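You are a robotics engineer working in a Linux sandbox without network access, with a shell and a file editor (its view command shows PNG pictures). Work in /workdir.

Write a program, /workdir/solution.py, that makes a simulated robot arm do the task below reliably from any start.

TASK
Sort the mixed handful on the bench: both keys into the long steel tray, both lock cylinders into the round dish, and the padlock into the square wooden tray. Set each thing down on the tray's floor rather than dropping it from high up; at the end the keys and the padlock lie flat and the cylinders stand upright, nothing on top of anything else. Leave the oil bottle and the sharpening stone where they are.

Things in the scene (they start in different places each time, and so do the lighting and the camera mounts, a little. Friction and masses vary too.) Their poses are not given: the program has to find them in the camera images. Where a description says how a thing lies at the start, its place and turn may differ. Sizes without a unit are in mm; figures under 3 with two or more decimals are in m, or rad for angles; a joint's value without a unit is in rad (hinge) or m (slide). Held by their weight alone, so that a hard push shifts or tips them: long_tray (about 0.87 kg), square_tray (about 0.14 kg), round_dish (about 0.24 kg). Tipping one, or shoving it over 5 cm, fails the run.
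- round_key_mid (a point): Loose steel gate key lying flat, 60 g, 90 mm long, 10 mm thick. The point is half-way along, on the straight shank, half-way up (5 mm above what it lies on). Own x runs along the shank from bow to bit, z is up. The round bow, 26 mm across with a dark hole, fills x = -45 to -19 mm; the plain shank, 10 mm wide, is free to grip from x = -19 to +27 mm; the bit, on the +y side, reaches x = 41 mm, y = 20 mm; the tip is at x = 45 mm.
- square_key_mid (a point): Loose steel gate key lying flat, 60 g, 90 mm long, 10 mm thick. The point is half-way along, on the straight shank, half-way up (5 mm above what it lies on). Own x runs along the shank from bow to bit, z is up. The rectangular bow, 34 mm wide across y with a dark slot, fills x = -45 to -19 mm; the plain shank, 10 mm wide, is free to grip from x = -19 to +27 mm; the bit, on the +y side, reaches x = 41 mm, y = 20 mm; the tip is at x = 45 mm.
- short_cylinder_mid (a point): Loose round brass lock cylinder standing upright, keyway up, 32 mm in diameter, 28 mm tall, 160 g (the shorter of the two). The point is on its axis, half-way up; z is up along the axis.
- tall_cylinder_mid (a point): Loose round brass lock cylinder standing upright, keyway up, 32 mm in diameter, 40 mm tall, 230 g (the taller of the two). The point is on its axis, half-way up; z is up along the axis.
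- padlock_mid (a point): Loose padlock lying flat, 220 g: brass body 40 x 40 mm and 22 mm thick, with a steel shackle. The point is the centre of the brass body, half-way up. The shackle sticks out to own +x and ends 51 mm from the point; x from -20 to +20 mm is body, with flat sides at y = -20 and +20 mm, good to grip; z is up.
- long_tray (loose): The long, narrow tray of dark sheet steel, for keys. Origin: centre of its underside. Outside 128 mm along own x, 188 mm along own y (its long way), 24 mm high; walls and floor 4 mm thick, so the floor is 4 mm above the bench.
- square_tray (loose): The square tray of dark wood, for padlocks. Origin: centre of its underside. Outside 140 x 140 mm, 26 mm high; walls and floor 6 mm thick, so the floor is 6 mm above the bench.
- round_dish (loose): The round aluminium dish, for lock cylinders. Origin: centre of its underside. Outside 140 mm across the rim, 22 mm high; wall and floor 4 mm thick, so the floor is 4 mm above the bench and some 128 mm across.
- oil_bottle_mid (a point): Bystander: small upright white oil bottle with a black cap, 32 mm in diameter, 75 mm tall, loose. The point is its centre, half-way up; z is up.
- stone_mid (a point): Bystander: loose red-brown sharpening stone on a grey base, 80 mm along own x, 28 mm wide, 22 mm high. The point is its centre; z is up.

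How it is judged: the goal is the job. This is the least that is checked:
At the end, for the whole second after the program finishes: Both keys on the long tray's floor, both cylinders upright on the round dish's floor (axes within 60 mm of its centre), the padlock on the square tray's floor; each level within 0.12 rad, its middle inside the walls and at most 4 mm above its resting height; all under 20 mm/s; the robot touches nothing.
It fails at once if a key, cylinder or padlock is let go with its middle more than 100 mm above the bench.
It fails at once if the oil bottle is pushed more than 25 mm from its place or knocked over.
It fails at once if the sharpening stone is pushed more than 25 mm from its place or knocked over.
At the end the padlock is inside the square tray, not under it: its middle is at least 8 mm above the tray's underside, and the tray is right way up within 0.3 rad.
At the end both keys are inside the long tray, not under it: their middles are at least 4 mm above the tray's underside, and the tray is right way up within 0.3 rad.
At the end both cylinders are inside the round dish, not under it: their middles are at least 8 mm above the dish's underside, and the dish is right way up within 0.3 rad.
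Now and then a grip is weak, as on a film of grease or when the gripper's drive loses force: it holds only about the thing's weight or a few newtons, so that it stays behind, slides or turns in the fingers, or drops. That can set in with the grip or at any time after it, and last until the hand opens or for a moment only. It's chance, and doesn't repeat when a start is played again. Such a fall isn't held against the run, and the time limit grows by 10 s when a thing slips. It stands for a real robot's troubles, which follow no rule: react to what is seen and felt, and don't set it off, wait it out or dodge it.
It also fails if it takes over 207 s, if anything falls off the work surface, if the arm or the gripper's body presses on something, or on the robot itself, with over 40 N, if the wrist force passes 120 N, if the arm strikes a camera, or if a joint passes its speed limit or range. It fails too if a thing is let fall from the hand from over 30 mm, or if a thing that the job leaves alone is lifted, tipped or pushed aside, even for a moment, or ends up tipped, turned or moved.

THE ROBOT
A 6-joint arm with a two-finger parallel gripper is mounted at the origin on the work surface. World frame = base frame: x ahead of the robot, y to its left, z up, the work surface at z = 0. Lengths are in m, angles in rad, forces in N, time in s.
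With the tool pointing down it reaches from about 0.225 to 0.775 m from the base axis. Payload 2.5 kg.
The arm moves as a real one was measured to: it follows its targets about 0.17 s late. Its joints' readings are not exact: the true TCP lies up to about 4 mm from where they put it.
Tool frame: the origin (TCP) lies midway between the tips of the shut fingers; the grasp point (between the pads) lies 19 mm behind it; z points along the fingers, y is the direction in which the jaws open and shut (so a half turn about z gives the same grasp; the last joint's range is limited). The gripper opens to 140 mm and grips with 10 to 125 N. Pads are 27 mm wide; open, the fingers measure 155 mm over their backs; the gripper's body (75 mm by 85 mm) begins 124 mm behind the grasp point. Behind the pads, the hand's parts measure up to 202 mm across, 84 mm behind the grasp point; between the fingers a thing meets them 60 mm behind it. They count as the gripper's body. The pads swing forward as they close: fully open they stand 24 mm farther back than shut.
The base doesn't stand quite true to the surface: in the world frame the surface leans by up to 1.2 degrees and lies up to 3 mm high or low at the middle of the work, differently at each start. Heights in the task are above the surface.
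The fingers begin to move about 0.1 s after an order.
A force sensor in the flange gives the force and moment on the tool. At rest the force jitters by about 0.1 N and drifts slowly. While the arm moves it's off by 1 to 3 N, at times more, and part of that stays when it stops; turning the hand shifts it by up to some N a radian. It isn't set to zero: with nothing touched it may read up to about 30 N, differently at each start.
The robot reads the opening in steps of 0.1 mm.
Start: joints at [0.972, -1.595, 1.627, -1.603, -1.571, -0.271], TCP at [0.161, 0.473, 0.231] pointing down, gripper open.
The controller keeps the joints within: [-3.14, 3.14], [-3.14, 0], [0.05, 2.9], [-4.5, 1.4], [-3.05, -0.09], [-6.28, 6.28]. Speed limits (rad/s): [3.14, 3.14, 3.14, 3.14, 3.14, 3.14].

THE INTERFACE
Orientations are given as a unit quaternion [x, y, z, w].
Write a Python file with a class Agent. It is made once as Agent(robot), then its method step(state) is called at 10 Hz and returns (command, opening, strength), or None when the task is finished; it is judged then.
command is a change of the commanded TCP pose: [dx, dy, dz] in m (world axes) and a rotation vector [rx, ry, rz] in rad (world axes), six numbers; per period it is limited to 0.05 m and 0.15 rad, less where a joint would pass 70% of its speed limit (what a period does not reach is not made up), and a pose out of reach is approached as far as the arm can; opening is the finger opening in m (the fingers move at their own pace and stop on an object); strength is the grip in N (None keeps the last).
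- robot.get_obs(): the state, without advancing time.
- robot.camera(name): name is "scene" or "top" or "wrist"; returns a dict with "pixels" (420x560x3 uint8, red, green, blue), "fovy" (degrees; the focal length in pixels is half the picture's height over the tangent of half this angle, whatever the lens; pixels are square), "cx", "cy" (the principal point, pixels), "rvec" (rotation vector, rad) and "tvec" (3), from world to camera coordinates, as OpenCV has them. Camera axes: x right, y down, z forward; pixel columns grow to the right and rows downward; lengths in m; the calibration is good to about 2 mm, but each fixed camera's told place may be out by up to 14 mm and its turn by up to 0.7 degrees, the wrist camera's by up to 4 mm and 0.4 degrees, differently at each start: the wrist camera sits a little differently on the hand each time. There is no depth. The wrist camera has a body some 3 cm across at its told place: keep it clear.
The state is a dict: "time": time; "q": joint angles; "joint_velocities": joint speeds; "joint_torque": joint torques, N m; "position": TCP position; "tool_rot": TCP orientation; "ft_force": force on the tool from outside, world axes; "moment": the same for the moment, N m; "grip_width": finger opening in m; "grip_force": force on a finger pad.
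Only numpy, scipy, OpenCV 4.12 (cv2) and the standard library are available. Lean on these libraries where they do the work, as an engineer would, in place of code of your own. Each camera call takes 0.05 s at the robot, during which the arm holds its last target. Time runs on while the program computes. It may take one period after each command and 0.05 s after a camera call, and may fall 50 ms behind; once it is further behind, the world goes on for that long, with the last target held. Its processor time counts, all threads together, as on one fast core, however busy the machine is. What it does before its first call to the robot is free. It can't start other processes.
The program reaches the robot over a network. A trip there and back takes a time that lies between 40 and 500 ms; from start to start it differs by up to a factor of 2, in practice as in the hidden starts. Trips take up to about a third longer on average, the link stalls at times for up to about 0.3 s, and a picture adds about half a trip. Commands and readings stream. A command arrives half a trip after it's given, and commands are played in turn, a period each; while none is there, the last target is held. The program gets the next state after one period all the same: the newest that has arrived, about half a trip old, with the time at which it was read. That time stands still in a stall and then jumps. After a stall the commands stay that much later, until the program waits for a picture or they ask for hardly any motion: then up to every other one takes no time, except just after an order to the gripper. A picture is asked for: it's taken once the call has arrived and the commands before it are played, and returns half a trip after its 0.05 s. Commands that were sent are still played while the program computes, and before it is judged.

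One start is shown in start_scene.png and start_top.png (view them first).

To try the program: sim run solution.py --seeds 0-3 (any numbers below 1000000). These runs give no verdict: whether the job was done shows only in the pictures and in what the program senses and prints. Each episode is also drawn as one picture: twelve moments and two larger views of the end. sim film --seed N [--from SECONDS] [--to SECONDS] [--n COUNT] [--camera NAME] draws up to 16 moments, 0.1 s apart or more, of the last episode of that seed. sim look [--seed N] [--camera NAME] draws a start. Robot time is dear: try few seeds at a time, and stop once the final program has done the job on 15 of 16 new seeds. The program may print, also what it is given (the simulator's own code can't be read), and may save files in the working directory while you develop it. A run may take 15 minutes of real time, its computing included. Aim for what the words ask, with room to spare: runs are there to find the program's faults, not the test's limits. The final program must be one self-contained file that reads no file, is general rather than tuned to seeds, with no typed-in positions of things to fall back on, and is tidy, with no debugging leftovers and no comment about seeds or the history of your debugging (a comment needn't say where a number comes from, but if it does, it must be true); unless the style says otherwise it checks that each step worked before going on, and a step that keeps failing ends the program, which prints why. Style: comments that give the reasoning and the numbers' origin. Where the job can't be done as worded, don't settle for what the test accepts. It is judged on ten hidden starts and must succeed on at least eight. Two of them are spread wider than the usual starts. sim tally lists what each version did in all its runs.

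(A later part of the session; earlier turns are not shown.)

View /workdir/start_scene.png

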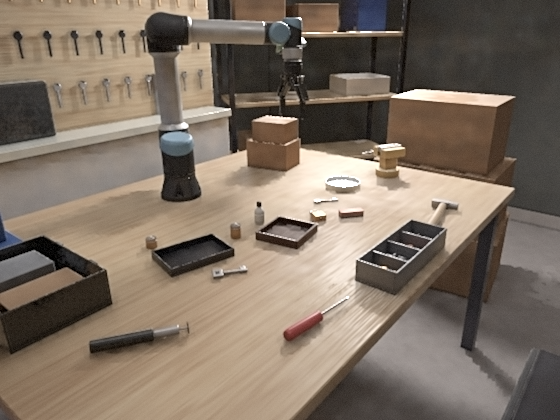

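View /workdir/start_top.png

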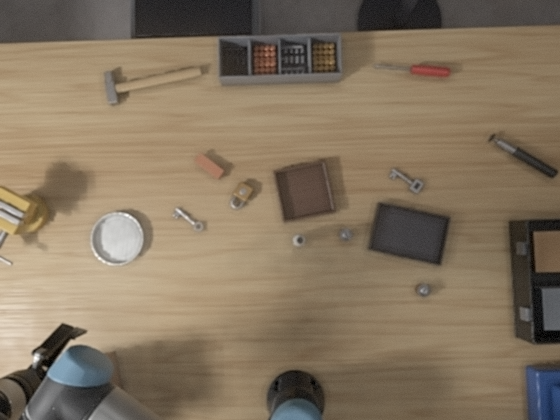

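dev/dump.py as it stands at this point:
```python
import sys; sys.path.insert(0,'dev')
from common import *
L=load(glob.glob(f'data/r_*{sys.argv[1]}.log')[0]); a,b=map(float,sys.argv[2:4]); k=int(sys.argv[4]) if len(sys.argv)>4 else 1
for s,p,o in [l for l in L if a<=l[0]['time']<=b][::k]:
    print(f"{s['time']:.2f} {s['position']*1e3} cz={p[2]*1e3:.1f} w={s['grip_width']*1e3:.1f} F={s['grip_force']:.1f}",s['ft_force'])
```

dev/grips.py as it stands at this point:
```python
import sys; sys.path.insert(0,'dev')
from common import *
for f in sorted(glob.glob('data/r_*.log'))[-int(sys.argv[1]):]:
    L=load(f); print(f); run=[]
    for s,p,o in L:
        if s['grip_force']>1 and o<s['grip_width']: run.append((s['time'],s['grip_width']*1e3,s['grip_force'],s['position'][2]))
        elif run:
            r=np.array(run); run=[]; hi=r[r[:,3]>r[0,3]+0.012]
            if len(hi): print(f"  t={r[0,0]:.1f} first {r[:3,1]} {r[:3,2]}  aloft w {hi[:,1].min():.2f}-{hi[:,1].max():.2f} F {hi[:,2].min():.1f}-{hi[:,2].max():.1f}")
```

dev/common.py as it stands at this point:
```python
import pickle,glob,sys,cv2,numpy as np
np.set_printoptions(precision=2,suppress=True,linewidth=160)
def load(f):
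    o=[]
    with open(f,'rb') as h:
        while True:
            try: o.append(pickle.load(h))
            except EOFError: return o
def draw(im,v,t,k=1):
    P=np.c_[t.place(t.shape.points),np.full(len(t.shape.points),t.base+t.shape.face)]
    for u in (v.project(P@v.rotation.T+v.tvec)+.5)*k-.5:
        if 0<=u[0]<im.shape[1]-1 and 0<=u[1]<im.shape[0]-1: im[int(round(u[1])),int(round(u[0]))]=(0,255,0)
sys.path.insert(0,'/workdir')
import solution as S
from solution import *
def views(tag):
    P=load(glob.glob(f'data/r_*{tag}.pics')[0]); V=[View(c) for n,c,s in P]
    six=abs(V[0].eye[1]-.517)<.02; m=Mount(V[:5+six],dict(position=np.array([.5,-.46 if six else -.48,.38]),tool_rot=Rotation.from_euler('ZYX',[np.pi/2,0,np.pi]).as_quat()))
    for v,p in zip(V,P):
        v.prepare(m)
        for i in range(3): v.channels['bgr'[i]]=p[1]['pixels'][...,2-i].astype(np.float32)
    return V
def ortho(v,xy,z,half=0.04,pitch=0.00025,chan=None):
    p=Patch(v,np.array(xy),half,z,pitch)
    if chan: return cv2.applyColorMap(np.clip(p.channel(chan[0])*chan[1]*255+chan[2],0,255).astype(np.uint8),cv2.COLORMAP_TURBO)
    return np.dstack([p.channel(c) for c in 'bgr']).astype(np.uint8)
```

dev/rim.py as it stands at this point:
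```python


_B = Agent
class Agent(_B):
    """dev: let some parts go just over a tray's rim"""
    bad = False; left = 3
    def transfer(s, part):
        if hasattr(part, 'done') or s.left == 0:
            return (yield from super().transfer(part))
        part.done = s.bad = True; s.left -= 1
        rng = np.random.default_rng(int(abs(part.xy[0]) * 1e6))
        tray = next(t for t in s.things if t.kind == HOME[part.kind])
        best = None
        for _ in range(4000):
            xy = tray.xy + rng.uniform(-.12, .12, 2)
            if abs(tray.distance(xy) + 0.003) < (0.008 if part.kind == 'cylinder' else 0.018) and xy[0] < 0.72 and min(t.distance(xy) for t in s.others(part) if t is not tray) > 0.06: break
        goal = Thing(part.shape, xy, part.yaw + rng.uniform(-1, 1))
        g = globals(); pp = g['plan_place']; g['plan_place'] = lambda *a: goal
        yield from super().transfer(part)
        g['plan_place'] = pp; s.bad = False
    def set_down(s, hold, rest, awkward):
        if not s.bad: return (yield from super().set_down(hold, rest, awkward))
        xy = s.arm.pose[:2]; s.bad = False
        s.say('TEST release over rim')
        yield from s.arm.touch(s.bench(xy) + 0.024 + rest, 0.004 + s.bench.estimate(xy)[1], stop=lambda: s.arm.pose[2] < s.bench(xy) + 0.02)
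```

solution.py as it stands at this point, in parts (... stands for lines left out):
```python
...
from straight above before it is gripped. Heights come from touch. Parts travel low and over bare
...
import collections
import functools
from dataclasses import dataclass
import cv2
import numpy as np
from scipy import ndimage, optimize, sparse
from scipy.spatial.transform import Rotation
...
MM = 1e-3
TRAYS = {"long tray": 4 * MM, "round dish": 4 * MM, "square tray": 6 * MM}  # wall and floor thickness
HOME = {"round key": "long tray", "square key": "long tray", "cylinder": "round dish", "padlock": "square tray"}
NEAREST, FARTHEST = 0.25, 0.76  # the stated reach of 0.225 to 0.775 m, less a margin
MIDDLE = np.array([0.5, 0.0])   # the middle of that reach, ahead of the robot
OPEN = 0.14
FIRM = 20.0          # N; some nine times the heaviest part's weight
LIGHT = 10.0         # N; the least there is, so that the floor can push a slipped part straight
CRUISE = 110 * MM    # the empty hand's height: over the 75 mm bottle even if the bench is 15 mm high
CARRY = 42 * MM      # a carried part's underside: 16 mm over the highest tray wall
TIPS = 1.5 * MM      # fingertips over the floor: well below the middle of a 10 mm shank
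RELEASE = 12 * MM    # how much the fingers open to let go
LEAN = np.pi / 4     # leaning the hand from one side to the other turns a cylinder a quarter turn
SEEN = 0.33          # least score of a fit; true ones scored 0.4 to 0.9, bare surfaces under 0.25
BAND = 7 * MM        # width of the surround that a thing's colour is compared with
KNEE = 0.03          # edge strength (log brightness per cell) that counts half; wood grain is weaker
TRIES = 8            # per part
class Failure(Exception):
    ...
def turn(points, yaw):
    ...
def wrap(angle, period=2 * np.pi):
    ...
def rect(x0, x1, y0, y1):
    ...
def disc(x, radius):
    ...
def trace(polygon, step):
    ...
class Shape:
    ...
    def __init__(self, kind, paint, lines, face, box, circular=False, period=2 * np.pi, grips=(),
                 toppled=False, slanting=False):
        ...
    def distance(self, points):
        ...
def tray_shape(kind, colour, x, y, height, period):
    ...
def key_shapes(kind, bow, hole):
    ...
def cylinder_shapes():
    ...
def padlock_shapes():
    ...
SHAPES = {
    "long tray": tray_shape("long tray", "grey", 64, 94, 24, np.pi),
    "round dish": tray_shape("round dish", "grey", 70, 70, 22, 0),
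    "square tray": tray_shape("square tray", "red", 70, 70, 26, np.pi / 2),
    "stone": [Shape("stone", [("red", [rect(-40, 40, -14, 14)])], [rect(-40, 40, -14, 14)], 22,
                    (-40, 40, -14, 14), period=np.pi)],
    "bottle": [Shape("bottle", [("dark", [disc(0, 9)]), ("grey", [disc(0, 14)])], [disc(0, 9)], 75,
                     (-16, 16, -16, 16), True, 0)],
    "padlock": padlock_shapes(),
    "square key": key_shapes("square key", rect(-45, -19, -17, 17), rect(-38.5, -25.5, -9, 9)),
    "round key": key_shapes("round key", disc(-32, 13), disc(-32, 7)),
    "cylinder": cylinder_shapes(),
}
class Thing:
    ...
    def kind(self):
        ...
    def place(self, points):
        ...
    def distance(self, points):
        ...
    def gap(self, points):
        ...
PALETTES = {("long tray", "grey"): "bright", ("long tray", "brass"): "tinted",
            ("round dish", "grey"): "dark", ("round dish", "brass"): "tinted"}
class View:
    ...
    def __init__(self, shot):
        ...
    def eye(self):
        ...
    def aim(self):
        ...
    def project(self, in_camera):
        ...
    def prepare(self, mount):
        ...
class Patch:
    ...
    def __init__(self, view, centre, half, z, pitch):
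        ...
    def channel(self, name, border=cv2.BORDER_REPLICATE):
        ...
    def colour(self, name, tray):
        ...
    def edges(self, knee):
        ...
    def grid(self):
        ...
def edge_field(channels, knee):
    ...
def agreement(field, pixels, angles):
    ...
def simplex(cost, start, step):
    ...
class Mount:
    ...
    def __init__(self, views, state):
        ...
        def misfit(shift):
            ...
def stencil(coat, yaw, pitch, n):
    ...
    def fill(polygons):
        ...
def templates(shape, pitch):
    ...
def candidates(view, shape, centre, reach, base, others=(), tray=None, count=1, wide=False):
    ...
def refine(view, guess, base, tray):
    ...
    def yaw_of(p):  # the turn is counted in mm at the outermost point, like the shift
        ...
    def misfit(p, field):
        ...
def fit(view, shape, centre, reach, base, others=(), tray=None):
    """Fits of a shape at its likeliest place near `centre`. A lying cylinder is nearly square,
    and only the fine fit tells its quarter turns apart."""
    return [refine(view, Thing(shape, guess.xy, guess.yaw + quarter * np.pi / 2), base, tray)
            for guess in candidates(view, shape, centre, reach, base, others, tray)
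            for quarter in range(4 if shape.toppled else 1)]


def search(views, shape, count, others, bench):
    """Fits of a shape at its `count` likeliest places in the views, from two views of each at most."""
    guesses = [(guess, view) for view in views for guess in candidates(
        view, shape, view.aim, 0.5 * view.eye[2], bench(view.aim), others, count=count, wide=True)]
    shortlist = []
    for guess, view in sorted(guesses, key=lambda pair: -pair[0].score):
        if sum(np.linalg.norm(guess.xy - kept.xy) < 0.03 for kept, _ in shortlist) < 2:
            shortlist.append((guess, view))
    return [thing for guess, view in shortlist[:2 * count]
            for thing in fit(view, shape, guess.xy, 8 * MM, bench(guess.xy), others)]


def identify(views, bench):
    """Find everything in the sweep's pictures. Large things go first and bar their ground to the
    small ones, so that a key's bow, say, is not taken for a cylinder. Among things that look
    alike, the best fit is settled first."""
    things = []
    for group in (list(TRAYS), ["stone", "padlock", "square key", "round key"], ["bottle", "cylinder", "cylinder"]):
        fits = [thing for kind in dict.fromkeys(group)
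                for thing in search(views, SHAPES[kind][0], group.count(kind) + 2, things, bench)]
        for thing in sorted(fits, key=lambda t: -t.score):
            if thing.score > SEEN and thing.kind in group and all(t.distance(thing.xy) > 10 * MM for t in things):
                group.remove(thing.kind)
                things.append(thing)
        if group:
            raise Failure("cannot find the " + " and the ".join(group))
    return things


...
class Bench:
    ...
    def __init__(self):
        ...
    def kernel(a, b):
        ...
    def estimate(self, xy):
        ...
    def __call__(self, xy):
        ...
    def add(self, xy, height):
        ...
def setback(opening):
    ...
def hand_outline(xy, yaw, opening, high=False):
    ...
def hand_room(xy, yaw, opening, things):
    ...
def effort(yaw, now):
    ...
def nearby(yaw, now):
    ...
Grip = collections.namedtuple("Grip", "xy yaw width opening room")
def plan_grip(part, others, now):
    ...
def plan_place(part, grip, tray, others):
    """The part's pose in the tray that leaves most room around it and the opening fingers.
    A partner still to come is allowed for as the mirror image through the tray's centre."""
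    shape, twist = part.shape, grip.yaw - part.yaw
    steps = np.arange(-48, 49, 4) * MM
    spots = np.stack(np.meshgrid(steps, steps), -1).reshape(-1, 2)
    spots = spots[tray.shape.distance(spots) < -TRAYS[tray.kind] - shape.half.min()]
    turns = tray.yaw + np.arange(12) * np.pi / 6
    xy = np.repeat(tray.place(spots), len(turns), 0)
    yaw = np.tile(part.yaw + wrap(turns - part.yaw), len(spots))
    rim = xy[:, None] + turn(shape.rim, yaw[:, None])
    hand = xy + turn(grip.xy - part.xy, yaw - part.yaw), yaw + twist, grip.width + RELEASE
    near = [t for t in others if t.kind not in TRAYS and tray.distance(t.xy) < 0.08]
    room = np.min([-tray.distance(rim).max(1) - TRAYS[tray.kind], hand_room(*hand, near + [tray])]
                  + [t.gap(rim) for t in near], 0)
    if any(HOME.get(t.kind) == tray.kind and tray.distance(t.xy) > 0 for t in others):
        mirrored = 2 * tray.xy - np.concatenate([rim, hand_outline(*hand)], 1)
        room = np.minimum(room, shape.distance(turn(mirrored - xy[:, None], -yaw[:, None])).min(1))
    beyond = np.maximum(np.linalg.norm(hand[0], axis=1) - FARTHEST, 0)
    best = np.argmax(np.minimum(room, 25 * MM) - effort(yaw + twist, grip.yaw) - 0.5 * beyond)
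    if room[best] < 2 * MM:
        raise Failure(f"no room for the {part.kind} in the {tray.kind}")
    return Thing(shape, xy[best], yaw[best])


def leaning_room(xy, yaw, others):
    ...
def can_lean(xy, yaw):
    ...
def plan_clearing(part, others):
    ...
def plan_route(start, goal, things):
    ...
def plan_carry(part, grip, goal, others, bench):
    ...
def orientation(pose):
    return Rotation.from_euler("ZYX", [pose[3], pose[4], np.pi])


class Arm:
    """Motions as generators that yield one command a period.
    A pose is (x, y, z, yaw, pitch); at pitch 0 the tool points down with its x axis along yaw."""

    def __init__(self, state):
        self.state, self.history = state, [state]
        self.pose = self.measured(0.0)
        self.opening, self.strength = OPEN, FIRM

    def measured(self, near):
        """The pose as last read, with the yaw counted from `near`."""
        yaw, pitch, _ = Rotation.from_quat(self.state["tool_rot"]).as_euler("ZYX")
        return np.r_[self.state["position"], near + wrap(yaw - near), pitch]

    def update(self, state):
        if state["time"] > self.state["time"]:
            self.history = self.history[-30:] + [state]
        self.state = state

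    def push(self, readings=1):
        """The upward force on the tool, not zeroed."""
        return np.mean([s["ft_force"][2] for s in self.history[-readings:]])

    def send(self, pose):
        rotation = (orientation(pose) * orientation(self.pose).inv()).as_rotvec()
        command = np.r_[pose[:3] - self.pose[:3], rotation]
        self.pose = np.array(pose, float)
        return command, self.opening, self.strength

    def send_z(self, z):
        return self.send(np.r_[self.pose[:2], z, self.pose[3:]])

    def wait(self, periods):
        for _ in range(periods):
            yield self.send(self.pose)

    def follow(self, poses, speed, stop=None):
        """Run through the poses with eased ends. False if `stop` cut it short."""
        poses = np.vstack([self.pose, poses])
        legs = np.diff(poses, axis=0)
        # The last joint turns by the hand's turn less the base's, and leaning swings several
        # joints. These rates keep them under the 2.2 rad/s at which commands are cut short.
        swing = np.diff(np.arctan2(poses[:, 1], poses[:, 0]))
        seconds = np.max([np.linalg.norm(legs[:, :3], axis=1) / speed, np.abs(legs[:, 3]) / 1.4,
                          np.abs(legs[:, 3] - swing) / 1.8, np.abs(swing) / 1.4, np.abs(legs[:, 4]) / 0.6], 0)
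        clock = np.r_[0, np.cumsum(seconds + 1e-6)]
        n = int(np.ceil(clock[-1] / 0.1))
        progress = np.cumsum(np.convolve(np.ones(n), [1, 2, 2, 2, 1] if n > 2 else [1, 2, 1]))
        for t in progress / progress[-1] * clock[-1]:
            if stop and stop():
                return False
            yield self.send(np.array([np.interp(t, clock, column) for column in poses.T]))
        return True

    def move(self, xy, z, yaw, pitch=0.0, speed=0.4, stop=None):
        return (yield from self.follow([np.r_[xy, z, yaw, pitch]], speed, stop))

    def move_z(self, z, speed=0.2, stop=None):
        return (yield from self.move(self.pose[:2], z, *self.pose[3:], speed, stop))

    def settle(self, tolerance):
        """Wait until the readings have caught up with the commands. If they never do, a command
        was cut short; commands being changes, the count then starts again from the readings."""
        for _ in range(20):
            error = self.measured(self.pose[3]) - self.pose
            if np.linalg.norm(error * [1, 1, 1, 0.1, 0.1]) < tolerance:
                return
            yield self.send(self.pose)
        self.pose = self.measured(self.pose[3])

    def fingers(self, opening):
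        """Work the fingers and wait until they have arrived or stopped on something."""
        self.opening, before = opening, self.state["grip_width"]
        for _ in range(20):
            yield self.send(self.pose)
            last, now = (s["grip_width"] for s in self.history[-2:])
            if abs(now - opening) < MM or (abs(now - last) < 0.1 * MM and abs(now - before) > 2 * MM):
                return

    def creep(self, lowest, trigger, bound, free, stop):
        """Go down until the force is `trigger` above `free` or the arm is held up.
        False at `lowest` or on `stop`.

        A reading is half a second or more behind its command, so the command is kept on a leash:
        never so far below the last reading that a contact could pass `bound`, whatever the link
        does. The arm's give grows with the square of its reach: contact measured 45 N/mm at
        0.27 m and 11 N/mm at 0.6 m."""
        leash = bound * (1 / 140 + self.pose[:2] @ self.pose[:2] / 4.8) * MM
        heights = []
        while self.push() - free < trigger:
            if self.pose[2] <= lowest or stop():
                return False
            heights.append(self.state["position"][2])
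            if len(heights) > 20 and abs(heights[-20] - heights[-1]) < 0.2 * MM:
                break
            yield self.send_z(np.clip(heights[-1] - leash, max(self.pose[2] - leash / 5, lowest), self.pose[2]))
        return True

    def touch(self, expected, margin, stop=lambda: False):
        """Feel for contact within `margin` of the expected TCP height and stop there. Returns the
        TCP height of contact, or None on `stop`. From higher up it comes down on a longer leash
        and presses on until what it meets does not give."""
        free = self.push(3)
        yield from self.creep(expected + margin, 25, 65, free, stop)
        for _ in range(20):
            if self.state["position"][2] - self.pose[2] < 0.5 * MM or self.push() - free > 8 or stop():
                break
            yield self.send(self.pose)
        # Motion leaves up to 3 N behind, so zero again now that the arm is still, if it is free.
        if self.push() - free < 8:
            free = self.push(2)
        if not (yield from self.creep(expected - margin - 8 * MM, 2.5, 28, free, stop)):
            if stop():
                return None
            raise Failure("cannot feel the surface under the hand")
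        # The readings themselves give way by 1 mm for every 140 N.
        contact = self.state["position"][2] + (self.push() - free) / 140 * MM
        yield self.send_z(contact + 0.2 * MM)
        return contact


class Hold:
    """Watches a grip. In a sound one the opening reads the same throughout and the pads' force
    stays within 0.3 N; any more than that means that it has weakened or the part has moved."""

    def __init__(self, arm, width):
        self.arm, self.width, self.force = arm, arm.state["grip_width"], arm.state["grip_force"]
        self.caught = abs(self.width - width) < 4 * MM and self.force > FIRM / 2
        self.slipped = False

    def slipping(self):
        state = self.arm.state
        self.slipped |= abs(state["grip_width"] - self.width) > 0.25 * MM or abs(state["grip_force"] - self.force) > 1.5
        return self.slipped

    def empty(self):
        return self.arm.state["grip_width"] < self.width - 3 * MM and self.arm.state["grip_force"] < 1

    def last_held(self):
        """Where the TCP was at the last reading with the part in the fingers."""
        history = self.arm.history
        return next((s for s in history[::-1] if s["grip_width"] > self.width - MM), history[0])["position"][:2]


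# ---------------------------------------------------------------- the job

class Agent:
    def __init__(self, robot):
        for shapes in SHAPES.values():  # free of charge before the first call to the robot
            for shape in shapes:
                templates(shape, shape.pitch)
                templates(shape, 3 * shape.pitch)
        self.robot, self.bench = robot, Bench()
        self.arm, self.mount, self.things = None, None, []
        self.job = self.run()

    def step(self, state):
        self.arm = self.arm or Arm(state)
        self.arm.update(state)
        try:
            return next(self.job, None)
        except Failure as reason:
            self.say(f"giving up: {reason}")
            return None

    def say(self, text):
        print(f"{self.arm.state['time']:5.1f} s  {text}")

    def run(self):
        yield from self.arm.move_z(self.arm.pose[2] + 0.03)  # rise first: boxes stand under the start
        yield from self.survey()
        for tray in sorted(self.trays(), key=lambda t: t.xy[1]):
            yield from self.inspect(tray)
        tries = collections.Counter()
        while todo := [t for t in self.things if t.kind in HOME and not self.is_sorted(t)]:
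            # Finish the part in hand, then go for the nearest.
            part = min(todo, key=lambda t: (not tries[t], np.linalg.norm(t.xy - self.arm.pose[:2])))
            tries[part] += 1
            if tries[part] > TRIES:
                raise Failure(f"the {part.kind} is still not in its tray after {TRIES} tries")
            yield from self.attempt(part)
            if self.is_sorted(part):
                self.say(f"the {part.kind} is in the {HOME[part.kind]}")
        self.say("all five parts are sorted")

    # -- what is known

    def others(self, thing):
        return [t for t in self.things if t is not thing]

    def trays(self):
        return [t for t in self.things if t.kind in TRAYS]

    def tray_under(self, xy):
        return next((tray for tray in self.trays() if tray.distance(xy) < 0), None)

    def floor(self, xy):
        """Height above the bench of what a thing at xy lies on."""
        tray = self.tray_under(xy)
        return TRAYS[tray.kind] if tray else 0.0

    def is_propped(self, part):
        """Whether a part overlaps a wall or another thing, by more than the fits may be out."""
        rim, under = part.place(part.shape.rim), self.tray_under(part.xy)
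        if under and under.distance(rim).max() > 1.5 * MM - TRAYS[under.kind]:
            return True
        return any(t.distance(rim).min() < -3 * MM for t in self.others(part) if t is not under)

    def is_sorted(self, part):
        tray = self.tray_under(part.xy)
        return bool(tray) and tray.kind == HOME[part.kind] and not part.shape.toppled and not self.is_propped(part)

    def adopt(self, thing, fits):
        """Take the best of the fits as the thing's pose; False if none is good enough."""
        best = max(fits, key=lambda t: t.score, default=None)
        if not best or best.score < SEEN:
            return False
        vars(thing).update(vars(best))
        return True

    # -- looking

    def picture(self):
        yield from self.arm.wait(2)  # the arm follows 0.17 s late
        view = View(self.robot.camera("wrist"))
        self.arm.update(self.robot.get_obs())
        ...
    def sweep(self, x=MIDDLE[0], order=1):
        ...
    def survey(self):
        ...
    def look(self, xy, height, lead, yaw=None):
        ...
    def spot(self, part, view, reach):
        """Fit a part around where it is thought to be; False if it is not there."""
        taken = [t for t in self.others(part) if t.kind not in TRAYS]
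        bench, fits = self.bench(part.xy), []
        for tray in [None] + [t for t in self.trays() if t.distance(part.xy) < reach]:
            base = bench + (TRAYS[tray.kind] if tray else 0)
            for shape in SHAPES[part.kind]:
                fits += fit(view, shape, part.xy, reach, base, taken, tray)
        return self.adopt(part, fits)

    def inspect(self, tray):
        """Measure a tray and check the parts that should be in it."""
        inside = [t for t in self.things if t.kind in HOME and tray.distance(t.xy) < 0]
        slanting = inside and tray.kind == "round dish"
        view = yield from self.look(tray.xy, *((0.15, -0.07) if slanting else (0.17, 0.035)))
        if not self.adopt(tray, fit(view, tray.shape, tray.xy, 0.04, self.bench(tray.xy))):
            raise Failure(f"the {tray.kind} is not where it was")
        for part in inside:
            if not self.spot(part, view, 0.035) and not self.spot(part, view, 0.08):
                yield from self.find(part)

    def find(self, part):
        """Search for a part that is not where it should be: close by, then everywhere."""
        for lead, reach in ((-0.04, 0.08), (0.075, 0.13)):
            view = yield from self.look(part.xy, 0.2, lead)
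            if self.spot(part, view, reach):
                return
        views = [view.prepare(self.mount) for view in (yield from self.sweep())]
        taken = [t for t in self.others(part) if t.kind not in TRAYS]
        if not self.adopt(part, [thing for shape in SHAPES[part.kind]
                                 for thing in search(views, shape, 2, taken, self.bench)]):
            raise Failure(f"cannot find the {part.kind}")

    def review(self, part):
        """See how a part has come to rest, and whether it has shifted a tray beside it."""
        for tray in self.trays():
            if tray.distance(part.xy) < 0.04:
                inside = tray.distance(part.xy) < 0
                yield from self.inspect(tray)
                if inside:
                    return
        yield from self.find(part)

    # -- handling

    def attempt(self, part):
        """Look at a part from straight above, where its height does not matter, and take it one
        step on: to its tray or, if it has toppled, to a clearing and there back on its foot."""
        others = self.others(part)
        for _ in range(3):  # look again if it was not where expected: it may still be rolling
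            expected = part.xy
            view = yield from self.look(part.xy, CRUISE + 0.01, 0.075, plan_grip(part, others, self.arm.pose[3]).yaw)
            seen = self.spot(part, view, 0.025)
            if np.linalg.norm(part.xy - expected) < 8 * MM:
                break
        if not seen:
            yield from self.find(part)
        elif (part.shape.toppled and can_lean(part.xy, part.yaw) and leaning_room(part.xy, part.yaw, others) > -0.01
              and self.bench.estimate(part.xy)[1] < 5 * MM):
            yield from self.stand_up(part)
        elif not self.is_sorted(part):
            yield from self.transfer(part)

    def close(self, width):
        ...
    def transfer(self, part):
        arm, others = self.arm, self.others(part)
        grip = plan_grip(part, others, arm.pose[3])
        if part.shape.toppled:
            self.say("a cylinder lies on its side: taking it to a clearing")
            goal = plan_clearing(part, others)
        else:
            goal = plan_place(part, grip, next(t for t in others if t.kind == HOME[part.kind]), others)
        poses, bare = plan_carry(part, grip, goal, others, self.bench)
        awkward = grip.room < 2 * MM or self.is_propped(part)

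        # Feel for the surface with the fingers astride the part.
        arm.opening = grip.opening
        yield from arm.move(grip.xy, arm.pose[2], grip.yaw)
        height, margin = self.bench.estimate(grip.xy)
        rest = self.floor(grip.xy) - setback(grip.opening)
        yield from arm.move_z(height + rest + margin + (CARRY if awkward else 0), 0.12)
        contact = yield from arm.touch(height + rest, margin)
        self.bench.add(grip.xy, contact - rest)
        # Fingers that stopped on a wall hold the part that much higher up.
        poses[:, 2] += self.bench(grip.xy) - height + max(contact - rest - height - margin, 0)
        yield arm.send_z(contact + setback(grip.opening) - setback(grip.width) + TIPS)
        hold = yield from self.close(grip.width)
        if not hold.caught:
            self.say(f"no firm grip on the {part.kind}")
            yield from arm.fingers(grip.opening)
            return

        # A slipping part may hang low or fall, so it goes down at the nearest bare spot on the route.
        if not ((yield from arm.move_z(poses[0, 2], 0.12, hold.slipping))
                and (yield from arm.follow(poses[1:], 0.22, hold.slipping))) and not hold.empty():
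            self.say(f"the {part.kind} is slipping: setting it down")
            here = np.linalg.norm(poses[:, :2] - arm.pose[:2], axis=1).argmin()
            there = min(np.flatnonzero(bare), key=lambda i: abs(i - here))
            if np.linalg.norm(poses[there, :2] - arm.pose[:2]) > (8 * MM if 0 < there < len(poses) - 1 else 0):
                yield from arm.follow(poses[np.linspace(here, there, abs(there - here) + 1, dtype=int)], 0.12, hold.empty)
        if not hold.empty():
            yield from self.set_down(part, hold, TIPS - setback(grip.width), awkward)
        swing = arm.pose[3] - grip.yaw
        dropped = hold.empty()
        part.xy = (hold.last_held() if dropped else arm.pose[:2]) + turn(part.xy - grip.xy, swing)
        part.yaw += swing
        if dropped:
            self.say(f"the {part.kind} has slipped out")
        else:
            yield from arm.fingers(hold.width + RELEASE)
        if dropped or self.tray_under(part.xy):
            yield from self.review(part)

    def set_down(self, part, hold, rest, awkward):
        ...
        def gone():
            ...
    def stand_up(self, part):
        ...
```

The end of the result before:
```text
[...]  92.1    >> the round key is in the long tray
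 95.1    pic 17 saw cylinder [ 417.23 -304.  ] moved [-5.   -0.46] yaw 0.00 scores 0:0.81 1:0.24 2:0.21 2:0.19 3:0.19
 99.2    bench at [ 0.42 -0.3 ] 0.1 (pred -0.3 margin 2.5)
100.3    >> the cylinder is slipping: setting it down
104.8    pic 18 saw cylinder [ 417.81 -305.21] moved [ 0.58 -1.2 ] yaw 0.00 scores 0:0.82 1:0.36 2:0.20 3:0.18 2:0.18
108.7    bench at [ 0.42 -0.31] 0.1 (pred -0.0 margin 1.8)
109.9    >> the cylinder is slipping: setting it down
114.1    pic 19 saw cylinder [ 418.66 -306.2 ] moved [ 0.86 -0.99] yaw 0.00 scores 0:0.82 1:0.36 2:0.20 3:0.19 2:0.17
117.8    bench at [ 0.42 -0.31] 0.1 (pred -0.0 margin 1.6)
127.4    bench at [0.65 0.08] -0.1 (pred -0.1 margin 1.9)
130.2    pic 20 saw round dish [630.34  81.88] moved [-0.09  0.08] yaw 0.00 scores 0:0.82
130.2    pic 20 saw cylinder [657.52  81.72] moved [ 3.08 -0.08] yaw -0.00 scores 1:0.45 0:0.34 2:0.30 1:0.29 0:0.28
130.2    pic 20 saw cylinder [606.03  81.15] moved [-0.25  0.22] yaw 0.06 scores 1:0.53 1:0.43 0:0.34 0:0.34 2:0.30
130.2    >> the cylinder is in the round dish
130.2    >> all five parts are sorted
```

```bash
cd /workdir; python3 dev/dump.py 31505 99.6 101.6; echo; python3 dev/dump.py 31505 109.2 111; python3 dev/grips.py 4
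```

```text
99.70 [ 417.23 -304.     -1.49] cz=1.1 w=52.0 F=0.0 [-0.75 15.28  4.02]
99.79 [ 417.25 -304.03   -0.02] cz=1.1 w=52.0 F=0.0 [-0.52 14.95  4.35]
99.85 [ 417.26 -304.04    0.54] cz=1.1 w=52.0 F=0.0 [-0.92 14.75  3.26]
100.00 [ 417.32 -304.14    1.13] cz=1.1 w=30.7 F=21.7 [-0.68 14.11  4.22]
100.08 [ 417.27 -304.08    1.13] cz=2.4 w=30.7 F=21.7 [-0.24 14.52  4.34]
100.20 [ 417.25 -304.05    1.14] cz=6.4 w=30.7 F=21.6 [-0.44 14.3   4.  ]
100.30 [ 417.23 -304.02    1.12] cz=5.6 w=31.6 F=6.8 [ 0.15 14.51  3.1 ]
100.36 [ 417.23 -304.02    1.11] cz=4.8 w=31.6 F=6.5 [-0.37 14.66  3.43]
100.45 [ 417.23 -304.02    1.11] cz=4.0 w=31.6 F=6.4 [-0.39 14.76  2.95]
100.52 [ 417.23 -304.02    1.12] cz=3.2 w=31.6 F=6.4 [-0.61 14.25  3.42]
100.69 [ 417.14 -303.92    2.6 ] cz=2.8 w=31.2 F=12.0 [-0.69 14.74  1.63]
100.79 [ 417.16 -303.93    4.64] cz=2.8 w=31.2 F=12.0 [-0.52 14.15  1.68]
100.89 [ 417.2  -303.97    5.15] cz=2.8 w=31.2 F=12.0 [-1.01 14.82  0.9 ]
100.97 [ 417.15 -303.91    4.83] cz=2.8 w=31.2 F=12.0 [-0.59 14.93  1.37]
101.10 [ 417.13 -303.89    3.97] cz=2.8 w=31.2 F=12.0 [-0.72 14.48  1.44]
101.19 [ 417.12 -303.88    3.34] cz=2.8 w=31.2 F=12.0 [-0.69 15.03  1.69]
101.30 [ 417.12 -303.88    2.89] cz=2.5 w=31.2 F=12.0 [-1.25 14.55  1.76]
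101.38 [ 417.11 -303.87    2.75] cz=2.1 w=31.2 F=12.0 [-1.09 14.77  1.48]
101.49 [ 417.12 -303.88    2.69] cz=1.8 w=31.2 F=12.0 [-0.96 14.58  1.88]
101.58 [ 417.12 -303.89    2.68] cz=1.4 w=31.2 F=12.0 [-1.21 14.46  1.62]

109.20 [ 417.87 -305.3    -2.08] cz=1.1 w=52.0 F=4.9 [-3.67 17.42 14.2 ]
109.29 [ 417.81 -305.2    -1.23] cz=1.1 w=52.0 F=0.0 [ 0.04 15.09  3.31]
109.40 [ 417.83 -305.24    0.32] cz=1.1 w=52.0 F=0.0 [-0.46 14.73  3.6 ]
109.49 [ 417.82 -305.23    0.84] cz=1.1 w=42.1 F=0.0 [-0.68 14.88  3.57]
109.58 [ 417.9  -305.34    1.12] cz=1.1 w=30.7 F=21.6 [ 0.07 13.98  3.69]
109.67 [ 417.86 -305.28    1.13] cz=2.4 w=30.7 F=21.6 [ 0.23 13.79  3.63]
109.78 [ 417.84 -305.25    1.13] cz=6.4 w=30.7 F=21.5 [ 0.33 13.44  3.75]
109.88 [ 417.81 -305.23    1.1 ] cz=5.6 w=31.7 F=3.9 [ 0.43 13.36  3.1 ]
110.00 [ 417.81 -305.23    1.1 ] cz=4.8 w=31.8 F=3.6 [ 0.33 13.85  3.38]
110.09 [ 417.81 -305.22    1.1 ] cz=3.9 w=31.8 F=3.6 [ 0.52 13.49  3.34]
110.20 [ 417.77 -305.18    1.48] cz=3.1 w=31.8 F=3.5 [ 0.3  14.01  3.08]
110.25 [ 417.76 -305.17    2.13] cz=2.7 w=31.8 F=3.5 [ 0.29 13.44  2.58]
110.25 [ 417.76 -305.17    2.13] cz=2.3 w=31.8 F=3.5 [ 0.29 13.44  2.58]
110.49 [ 417.76 -305.16    5.11] cz=2.3 w=31.1 F=13.5 [-1.04 14.51  1.84]
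110.54 [ 417.73 -305.12    4.9 ] cz=2.3 w=31.1 F=13.5 [-0.3  14.88  2.09]
110.62 [ 417.71 -305.1     4.45] cz=2.3 w=31.1 F=13.5 [-0.29 15.05  1.73]
110.77 [ 417.71 -305.1     3.52] cz=2.0 w=31.1 F=13.5 [ 0.27 14.2   1.94]
110.87 [ 417.7  -305.09    2.93] cz=1.6 w=31.1 F=13.5 [-0.4  14.25  2.51]
111.00 [ 417.7  -305.08    2.39] cz=1.3 w=31.1 F=13.6 [-0.17 14.36  2.71]
data/r_1799223946_31504.log
data/r_1799223946_31505.log
  t=28.6 first [39.05 39.05 39.05] [20.05 20.03 20.02]  aloft w 39.05-39.05 F 19.8-19.8
  t=48.9 first [8.47 8.47 8.47] [22.07 22.07 22.07]  aloft w 8.47-8.47 F 22.0-22.0
  t=64.1 first [31.02 31.02 31.02] [22.33 21.74 21.74]  aloft w 31.02-31.02 F 21.5-21.5
  t=83.2 first [8.58 8.58 8.58] [21.84 21.91 21.9 ]  aloft w 8.58-8.58 F 21.8-21.8
  t=118.6 first [31.79 30.69 30.69] [ 2.4  21.58 21.58]  aloft w 30.69-30.69 F 21.4-21.4
data/r_1799223946_31506.log
  t=24.1 first [39.05 39.05 39.05] [21.27 21.21 21.2 ]  aloft w 39.05-39.05 F 21.0-21.0
  t=40.7 first [8.47 8.47 8.47] [21.99 22.05 22.05]  aloft w 8.47-8.47 F 22.0-22.6
  t=58.5 first [30.8 30.8 30.8] [20.47 20.46 20.46]  aloft w 30.80-30.80 F 20.3-20.3
  t=74.4 first [31.02 31.02 31.02] [20.78 20.78 20.78]  aloft w 31.02-31.02 F 20.5-20.5
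  t=92.0 first [8.58 8.58 8.58] [21.85 21.84 21.83]  aloft w 8.58-8.58 F 21.7-22.5
data/r_1799223946_31507.log
  t=29.0 first [8.47 8.47 8.47] [21.98 21.96 21.96]  aloft w 8.47-8.47 F 21.9-21.9
  t=47.9 first [41.8  39.05 39.05] [ 1.78 21.7  21.69]  aloft w 39.05-39.05 F 21.5-21.5
  t=64.2 first [30.69 30.69 30.69] [21.62 21.63 21.63]  aloft w 30.69-30.69 F 21.5-21.5
  t=84.9 first [31.02 31.02 31.02] [21.35 21.36 21.36]  aloft w 31.02-31.02 F 21.2-21.3
  t=105.8 first [8.58 8.58 8.58] [21.82 21.81 21.81]  aloft w 8.58-8.58 F 21.7-21.7
```

```bash
cd /workdir; cat > dev/t8.py <<'E'
import sys,time; sys.path.insert(0,'dev')
from common import *
for tag in sys.argv[1:]:
    V=views(tag); n=5+(abs(V[0].eye[1]-.517)<.02); T=identify(V[:n],lambda xy:0.)
    trays=sorted(T[:3],key=lambda t:t.xy[1])
    for tr,v in zip(trays,V[n:n+3]):
        o=[]
        for k in ('round key','padlock','cylinder'):
            for ctx in (None,tr):
                f=[(x.score,SHAPES[k].index(sh)) for sh in SHAPES[k] for x in fit(v,sh,tr.xy,0.11,0.002,T[3:],ctx)]
                o.append('%s %.2f(%d)'%((k[:3],)+max(f,default=(0,0))))
        print(tag,tr.kind.ljust(12),'  '.join(o))
E
python3 dev/t8.py 31505 31506 & python3 dev/t8.py 31507 23698 & python3 dev/t8.py 23699 23697; wait; grep -h "saw" data/*.txt | awk '{k=$5; if($5=="round"||$5=="square"||$5=="long")k=k" "$6; for(i=1;i<=NF;i++) if($i=="scores"){split($(i+1),a,":"); if(!(k in m)||a[2]<m[k])m[k]=a[2]}} END{for(k in m)print k,m[k]}'
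```

```text
31505 long tray    rou 0.34(1)  rou 0.18(1)  pad 0.24(0)  pad 0.09(0)  cyl 0.31(3)  cyl 0.18(2)
31505 round dish   rou 0.22(0)  rou 0.19(0)  pad 0.11(0)  pad 0.09(0)  cyl 0.13(0)  cyl 0.11(2)
31505 square tray  rou 0.17(1)  rou 0.17(1)  pad 0.13(0)  pad 0.13(0)  cyl 0.17(3)  cyl 0.17(3)
31506 long tray    rou 0.35(0)  rou 0.16(1)  pad 0.13(0)  pad 0.10(0)  cyl 0.36(0)  cyl 0.18(0)
31506 round dish   rou 0.21(0)  rou 0.18(1)  pad 0.11(0)  pad 0.09(0)  cyl 0.26(2)  cyl 0.13(0)
31506 square tray  rou 0.20(0)  rou 0.20(0)  pad 0.11(0)  pad 0.11(0)  cyl 0.24(2)  cyl 0.24(2)
31507 square tray  rou 0.24(1)  rou 0.19(0)  pad 0.21(0)  pad 0.13(0)  cyl 0.29(2)  cyl 0.27(2)
31507 long tray    rou 0.33(0)  rou 0.16(1)  pad 0.15(0)  pad 0.10(0)  cyl 0.34(0)  cyl 0.15(2)
31507 round dish   rou 0.23(1)  rou 0.28(1)  pad 0.14(0)  pad 0.11(0)  cyl 0.35(0)  cyl 0.19(0)
23698 long tray    rou 0.34(1)  rou 0.19(1)  pad 0.24(0)  pad 0.10(0)  cyl 0.36(0)  cyl 0.19(0)
23698 square tray  rou 0.22(1)  rou 0.16(0)  pad 0.12(0)  pad 0.12(0)  cyl 0.43(0)  cyl 0.31(2)
23698 round dish   rou 0.34(0)  rou 0.26(1)  pad 0.15(0)  pad 0.11(0)  cyl 0.52(0)  cyl 0.15(0)
23699 square tray  rou 0.20(1)  rou 0.13(0)  pad 0.14(0)  pad 0.14(0)  cyl 0.31(3)  cyl 0.31(3)
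23699 long tray    rou 0.34(0)  rou 0.16(1)  pad 0.23(0)  pad 0.10(0)  cyl 0.33(2)  cyl 0.17(3)
23699 round dish   rou 0.21(1)  rou 0.23(0)  pad 0.24(0)  pad 0.12(0)  cyl 0.28(3)  cyl 0.16(0)
23697 long tray    rou 0.33(0)  rou 0.19(1)  pad 0.14(0)  pad 0.10(0)  cyl 0.28(0)  cyl 0.15(3)
23697 square tray  rou 0.16(0)  rou 0.15(0)  pad 0.13(0)  pad 0.11(0)  cyl 0.22(2)  cyl 0.22(2)
23697 round dish   rou 0.20(1)  rou 0.25(1)  pad 0.11(0)  pad 0.11(0)  cyl 0.25(3)  cyl 0.18(0)
round dish 0.77
long tray 0.79
square tray 0.71
padlock 0.64
cylinder 0.22
square key 0.25
round key 0.30
```

```bash
cd /workdir; python3 - <<'E'
s=open('solution.py').read()
def rep(a,b):
    global s
    assert s.count(a)==1,(a,s.count(a)); s=s.replace(a,b)
def between(a,b,new):
    global s
    i=s.index(a); j=s.index(b,i) if b else len(s); s=s[:i]+new+s[j:]
between("SEEN = ","BAND = ","")
between("def fit(","def search(",'''def least_score(shape, tray):
    """The score that a fit needs. In the pictures, false fits scored up to 0.36 and true ones
    from 0.47, except for a standing cylinder: its plain disc scored up to 0.52 on grey things and
    from 0.69 when true, and in the dish up to 0.23 and from 0.41."""
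    if shape.kind != "cylinder" or shape.toppled:
        return 0.42
    return 0.32 if tray and tray.kind == "round dish" else 0.57


def fit(view, shape, centre, reach, base, others=(), tray=None):
    """Good fits of a shape at its likeliest place near `centre`. A lying cylinder is nearly
    square, and only the fine fit tells its quarter turns apart."""
    fits = [refine(view, Thing(shape, guess.xy, guess.yaw + quarter * np.pi / 2), base, tray)
            for guess in candidates(view, shape, centre, reach, base, others, tray)
            for quarter in range(4 if shape.toppled else 1)]
    return [thing for thing in fits if thing.score > least_score(shape, tray)]


''')
rep("if thing.score > SEEN and thing.kind in group","if thing.kind in group")
between("    def adopt(","    # -- looking",'''    def adopt(self, thing, fits):
        """Take the best of the fits as the thing's pose; False if there are none."""
        if fits:
            vars(thing).update(vars(max(fits, key=lambda t: t.score)))
        return bool(fits)

''')
rep('''            if not self.spot(part, view, 0.035) and not self.spot(part, view, 0.08):
                yield from self.find(part)
''','''            expected = part.xy
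            in_place = self.spot(part, view, 0.03) and np.linalg.norm(part.xy - expected) < 8 * MM
            if not in_place and not self.spot(part, view, 0.08):
                yield from self.find(part)
''')
rep('''            yield from self.find(part)
        elif (part.shape.toppled and can_lean(part.xy, part.yaw) and leaning_room(part.xy, part.yaw, others) > -0.01
              and self.bench''','''            yield from self.find(part)
            # If it is there after all, glare hid it from above, and the slanting view must do.
            if np.linalg.norm(part.xy - expected) > 8 * MM:
                return
        if (part.shape.toppled and can_lean(part.xy, part.yaw) and leaning_room(part.xy, part.yaw, others) > -0.01
                and self.bench''')
rep('''    if room[best] < 2 * MM:
        raise Failure(f"no room for the {part.kind} in the {tray.kind}")
    return Thing(shape, xy[best], yaw[best])''','''    return Thing(shape, xy[best], yaw[best]) if room[best] > 4 * MM else None''')
rep("as the mirror image through the tray's centre.\"\"\"","as the mirror image through the tray's centre.\n    None if there is no room.\"\"\"")
rep('''            goal = plan_place(part, grip, next(t for t in others if t.kind == HOME[part.kind]), others)
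''','''            tray = next(t for t in others if t.kind == HOME[part.kind])
            goal = plan_place(part, grip, tray, others)
            if goal is None:
                self.in_the_way = {t for t in others if t.kind in HOME and tray.distance(t.xy) < 0}
                self.say(f"no room for the {part.kind} in the {tray.kind}: moving what is there")
                return
''')
rep('''            yield from arm.fingers(grip.opening)
            return

''','''            yield from arm.fingers(grip.opening)
            return
        self.in_the_way.discard(part)

''')
rep("        return bool(tray) and tray.kind == HOME[part.kind] and not part.shape.toppled and not self.is_propped(part)","        return (bool(tray) and tray.kind == HOME[part.kind] and not part.shape.toppled\n                and not self.is_propped(part) and part not in self.in_the_way)")
rep("self.arm, self.mount, self.things = None, None, []","self.arm, self.mount, self.things = None, None, []\n        self.in_the_way = set()  # parts that fell into a tray where they leave no room for the next")
rep('''            # Finish the part in hand, then go for the nearest.
            part = min(todo, key=lambda t: (not tries[t], np.linalg.norm(t.xy - self.arm.pose[:2])))''','''            # Make room, finish the part in hand, and then go for the nearest.
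            part = min(todo, key=lambda t: (t not in self.in_the_way, not tries[t],
                                            np.linalg.norm(t.xy - self.arm.pose[:2])))''')
rep("            for shape in SHAPES[part.kind]:\n                fits += fit(view, shape, part.xy, reach, base, taken, tray)","            for shape in SHAPES[part.kind]:\n                if tray or not shape.slanting:\n                    fits += fit(view, shape, part.xy, reach, base, taken, tray)")
rep("[thing for shape in SHAPES[part.kind]\n","[thing for shape in SHAPES[part.kind] if not shape.slanting\n")
open('solution.py','w').write(s)

s=open('dev/rim.py').read()
s=s.replace("left = 3","left = 2").replace("        goal = Thing(","        if s.left == 1 and part.kind != 'padlock': xy = tray.xy.copy()\n        goal = Thing(")
s=s.replace("        s.say('TEST release over rim')","        if s.tray_under(xy) and s.tray_under(xy).distance(xy) < -0.04:\n            s.say('TEST middle'); return (yield from super().set_down(part, hold, rest, awkward))\n        s.say('TEST release over rim')\n        yield from s.arm.move_z(s.bench(xy) + 0.028 + rest + s.bench.estimate(xy)[1])")
s=s.replace("def set_down(s, hold","def set_down(s, part, hold").replace("super().set_down(hold","super().set_down(part, hold")
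open('dev/rim.py','w').write(s)
E
cat solution.py dev/log.py dev/rim.py > dev/run.py; sim run dev/run.py --seeds 14-17
```

```text
seed 14: ran (143.12 s, 5.52 s of it while the program computed)
  peaks (forces smoothed over 0.04 s; joint_speed as a share of its limit): {'wrist_N': 27.97, 'joint_speed': 0.46}
  printed:
    /workdir/data/r_1799224471_4978
     26.7 s  the cylinder is slipping: setting it down
     26.7 s  TEST release over rim
     45.9 s  the cylinder is in the round dish
     57.4 s  TEST release over rim
     87.1 s  the square key is in the long tray
    104.1 s  the padlock is in the square tray
    122.4 s  the round key is in the long tray
    141.3 s  the cylinder is in the round dish
    141.3 s  all five parts are sorted
seed 15: ran (114.83 s, 5.92 s of it while the program computed)
  peaks (forces smoothed over 0.04 s; joint_speed as a share of its limit): {'wrist_N': 104.22, 'joint_speed': 0.45}
  printed:
    /workdir/data/r_1799224471_4980
     29.2 s  TEST middle
     37.1 s  the cylinder is in the round dish
     45.1 s  the cylinder is slipping: setting it down
     45.1 s  TEST release over rim
     62.7 s  the cylinder is in the round dish
     80.8 s  the padlock is in the square tray
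     97.6 s  the square key is in the long tray
    112.8 s  the round key is in the long tray
    112.8 s  all five parts are sorted
seed 16: ran (128.92 s, 6.77 s of it while the program computed)
  peaks (forces smoothed over 0.04 s; joint_speed as a share of its limit): {'wrist_N': 32.03, 'joint_speed': 0.43}
  printed:
    /workdir/data/r_1799224471_4977
     32.5 s  TEST middle
     40.4 s  the cylinder is in the round dish
     52.7 s  TEST release over rim
     76.3 s  the square key is in the long tray
     91.8 s  the round key is in the long tray
    110.2 s  the cylinder is in the round dish
    127.2 s  the padlock is in the square tray
    127.2 s  all five parts are sorted
seed 17: ran (187.56 s, 5.57 s of it while the program computed)
  peaks (forces smoothed over 0.04 s; joint_speed as a share of its limit): {'wrist_N': 48.13, 'joint_speed': 0.52}
  printed:
    /workdir/data/r_1799224471_4982
     25.7 s  the round key is slipping: setting it down
     25.7 s  TEST release over rim
     29.7 s  the round key has slipped out
     47.5 s  the round key is in the long tray
     56.2 s  TEST release over rim
     67.1 s  a cylinder lies on its side: taking it to a clearing
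     88.6 s  standing the cylinder up
    124.5 s  the cylinder is in the round dish
    141.9 s  the padlock is in the square tray
    157.7 s  the square key is in the long tray
    165.6 s  the cylinder is slipping: setting it down
    185.5 s  the cylinder is in the round dish
    185.5 s  all five parts are sorted
seed 14 drawn, picture: /workdir/pics/film_33_14.png
seed 15 drawn, picture: /workdir/pics/film_33_15.png
seed 16 drawn, picture: /workdir/pics/film_33_16.png
seed 17 drawn, picture: /workdir/pics/film_33_17.png
4 run
```

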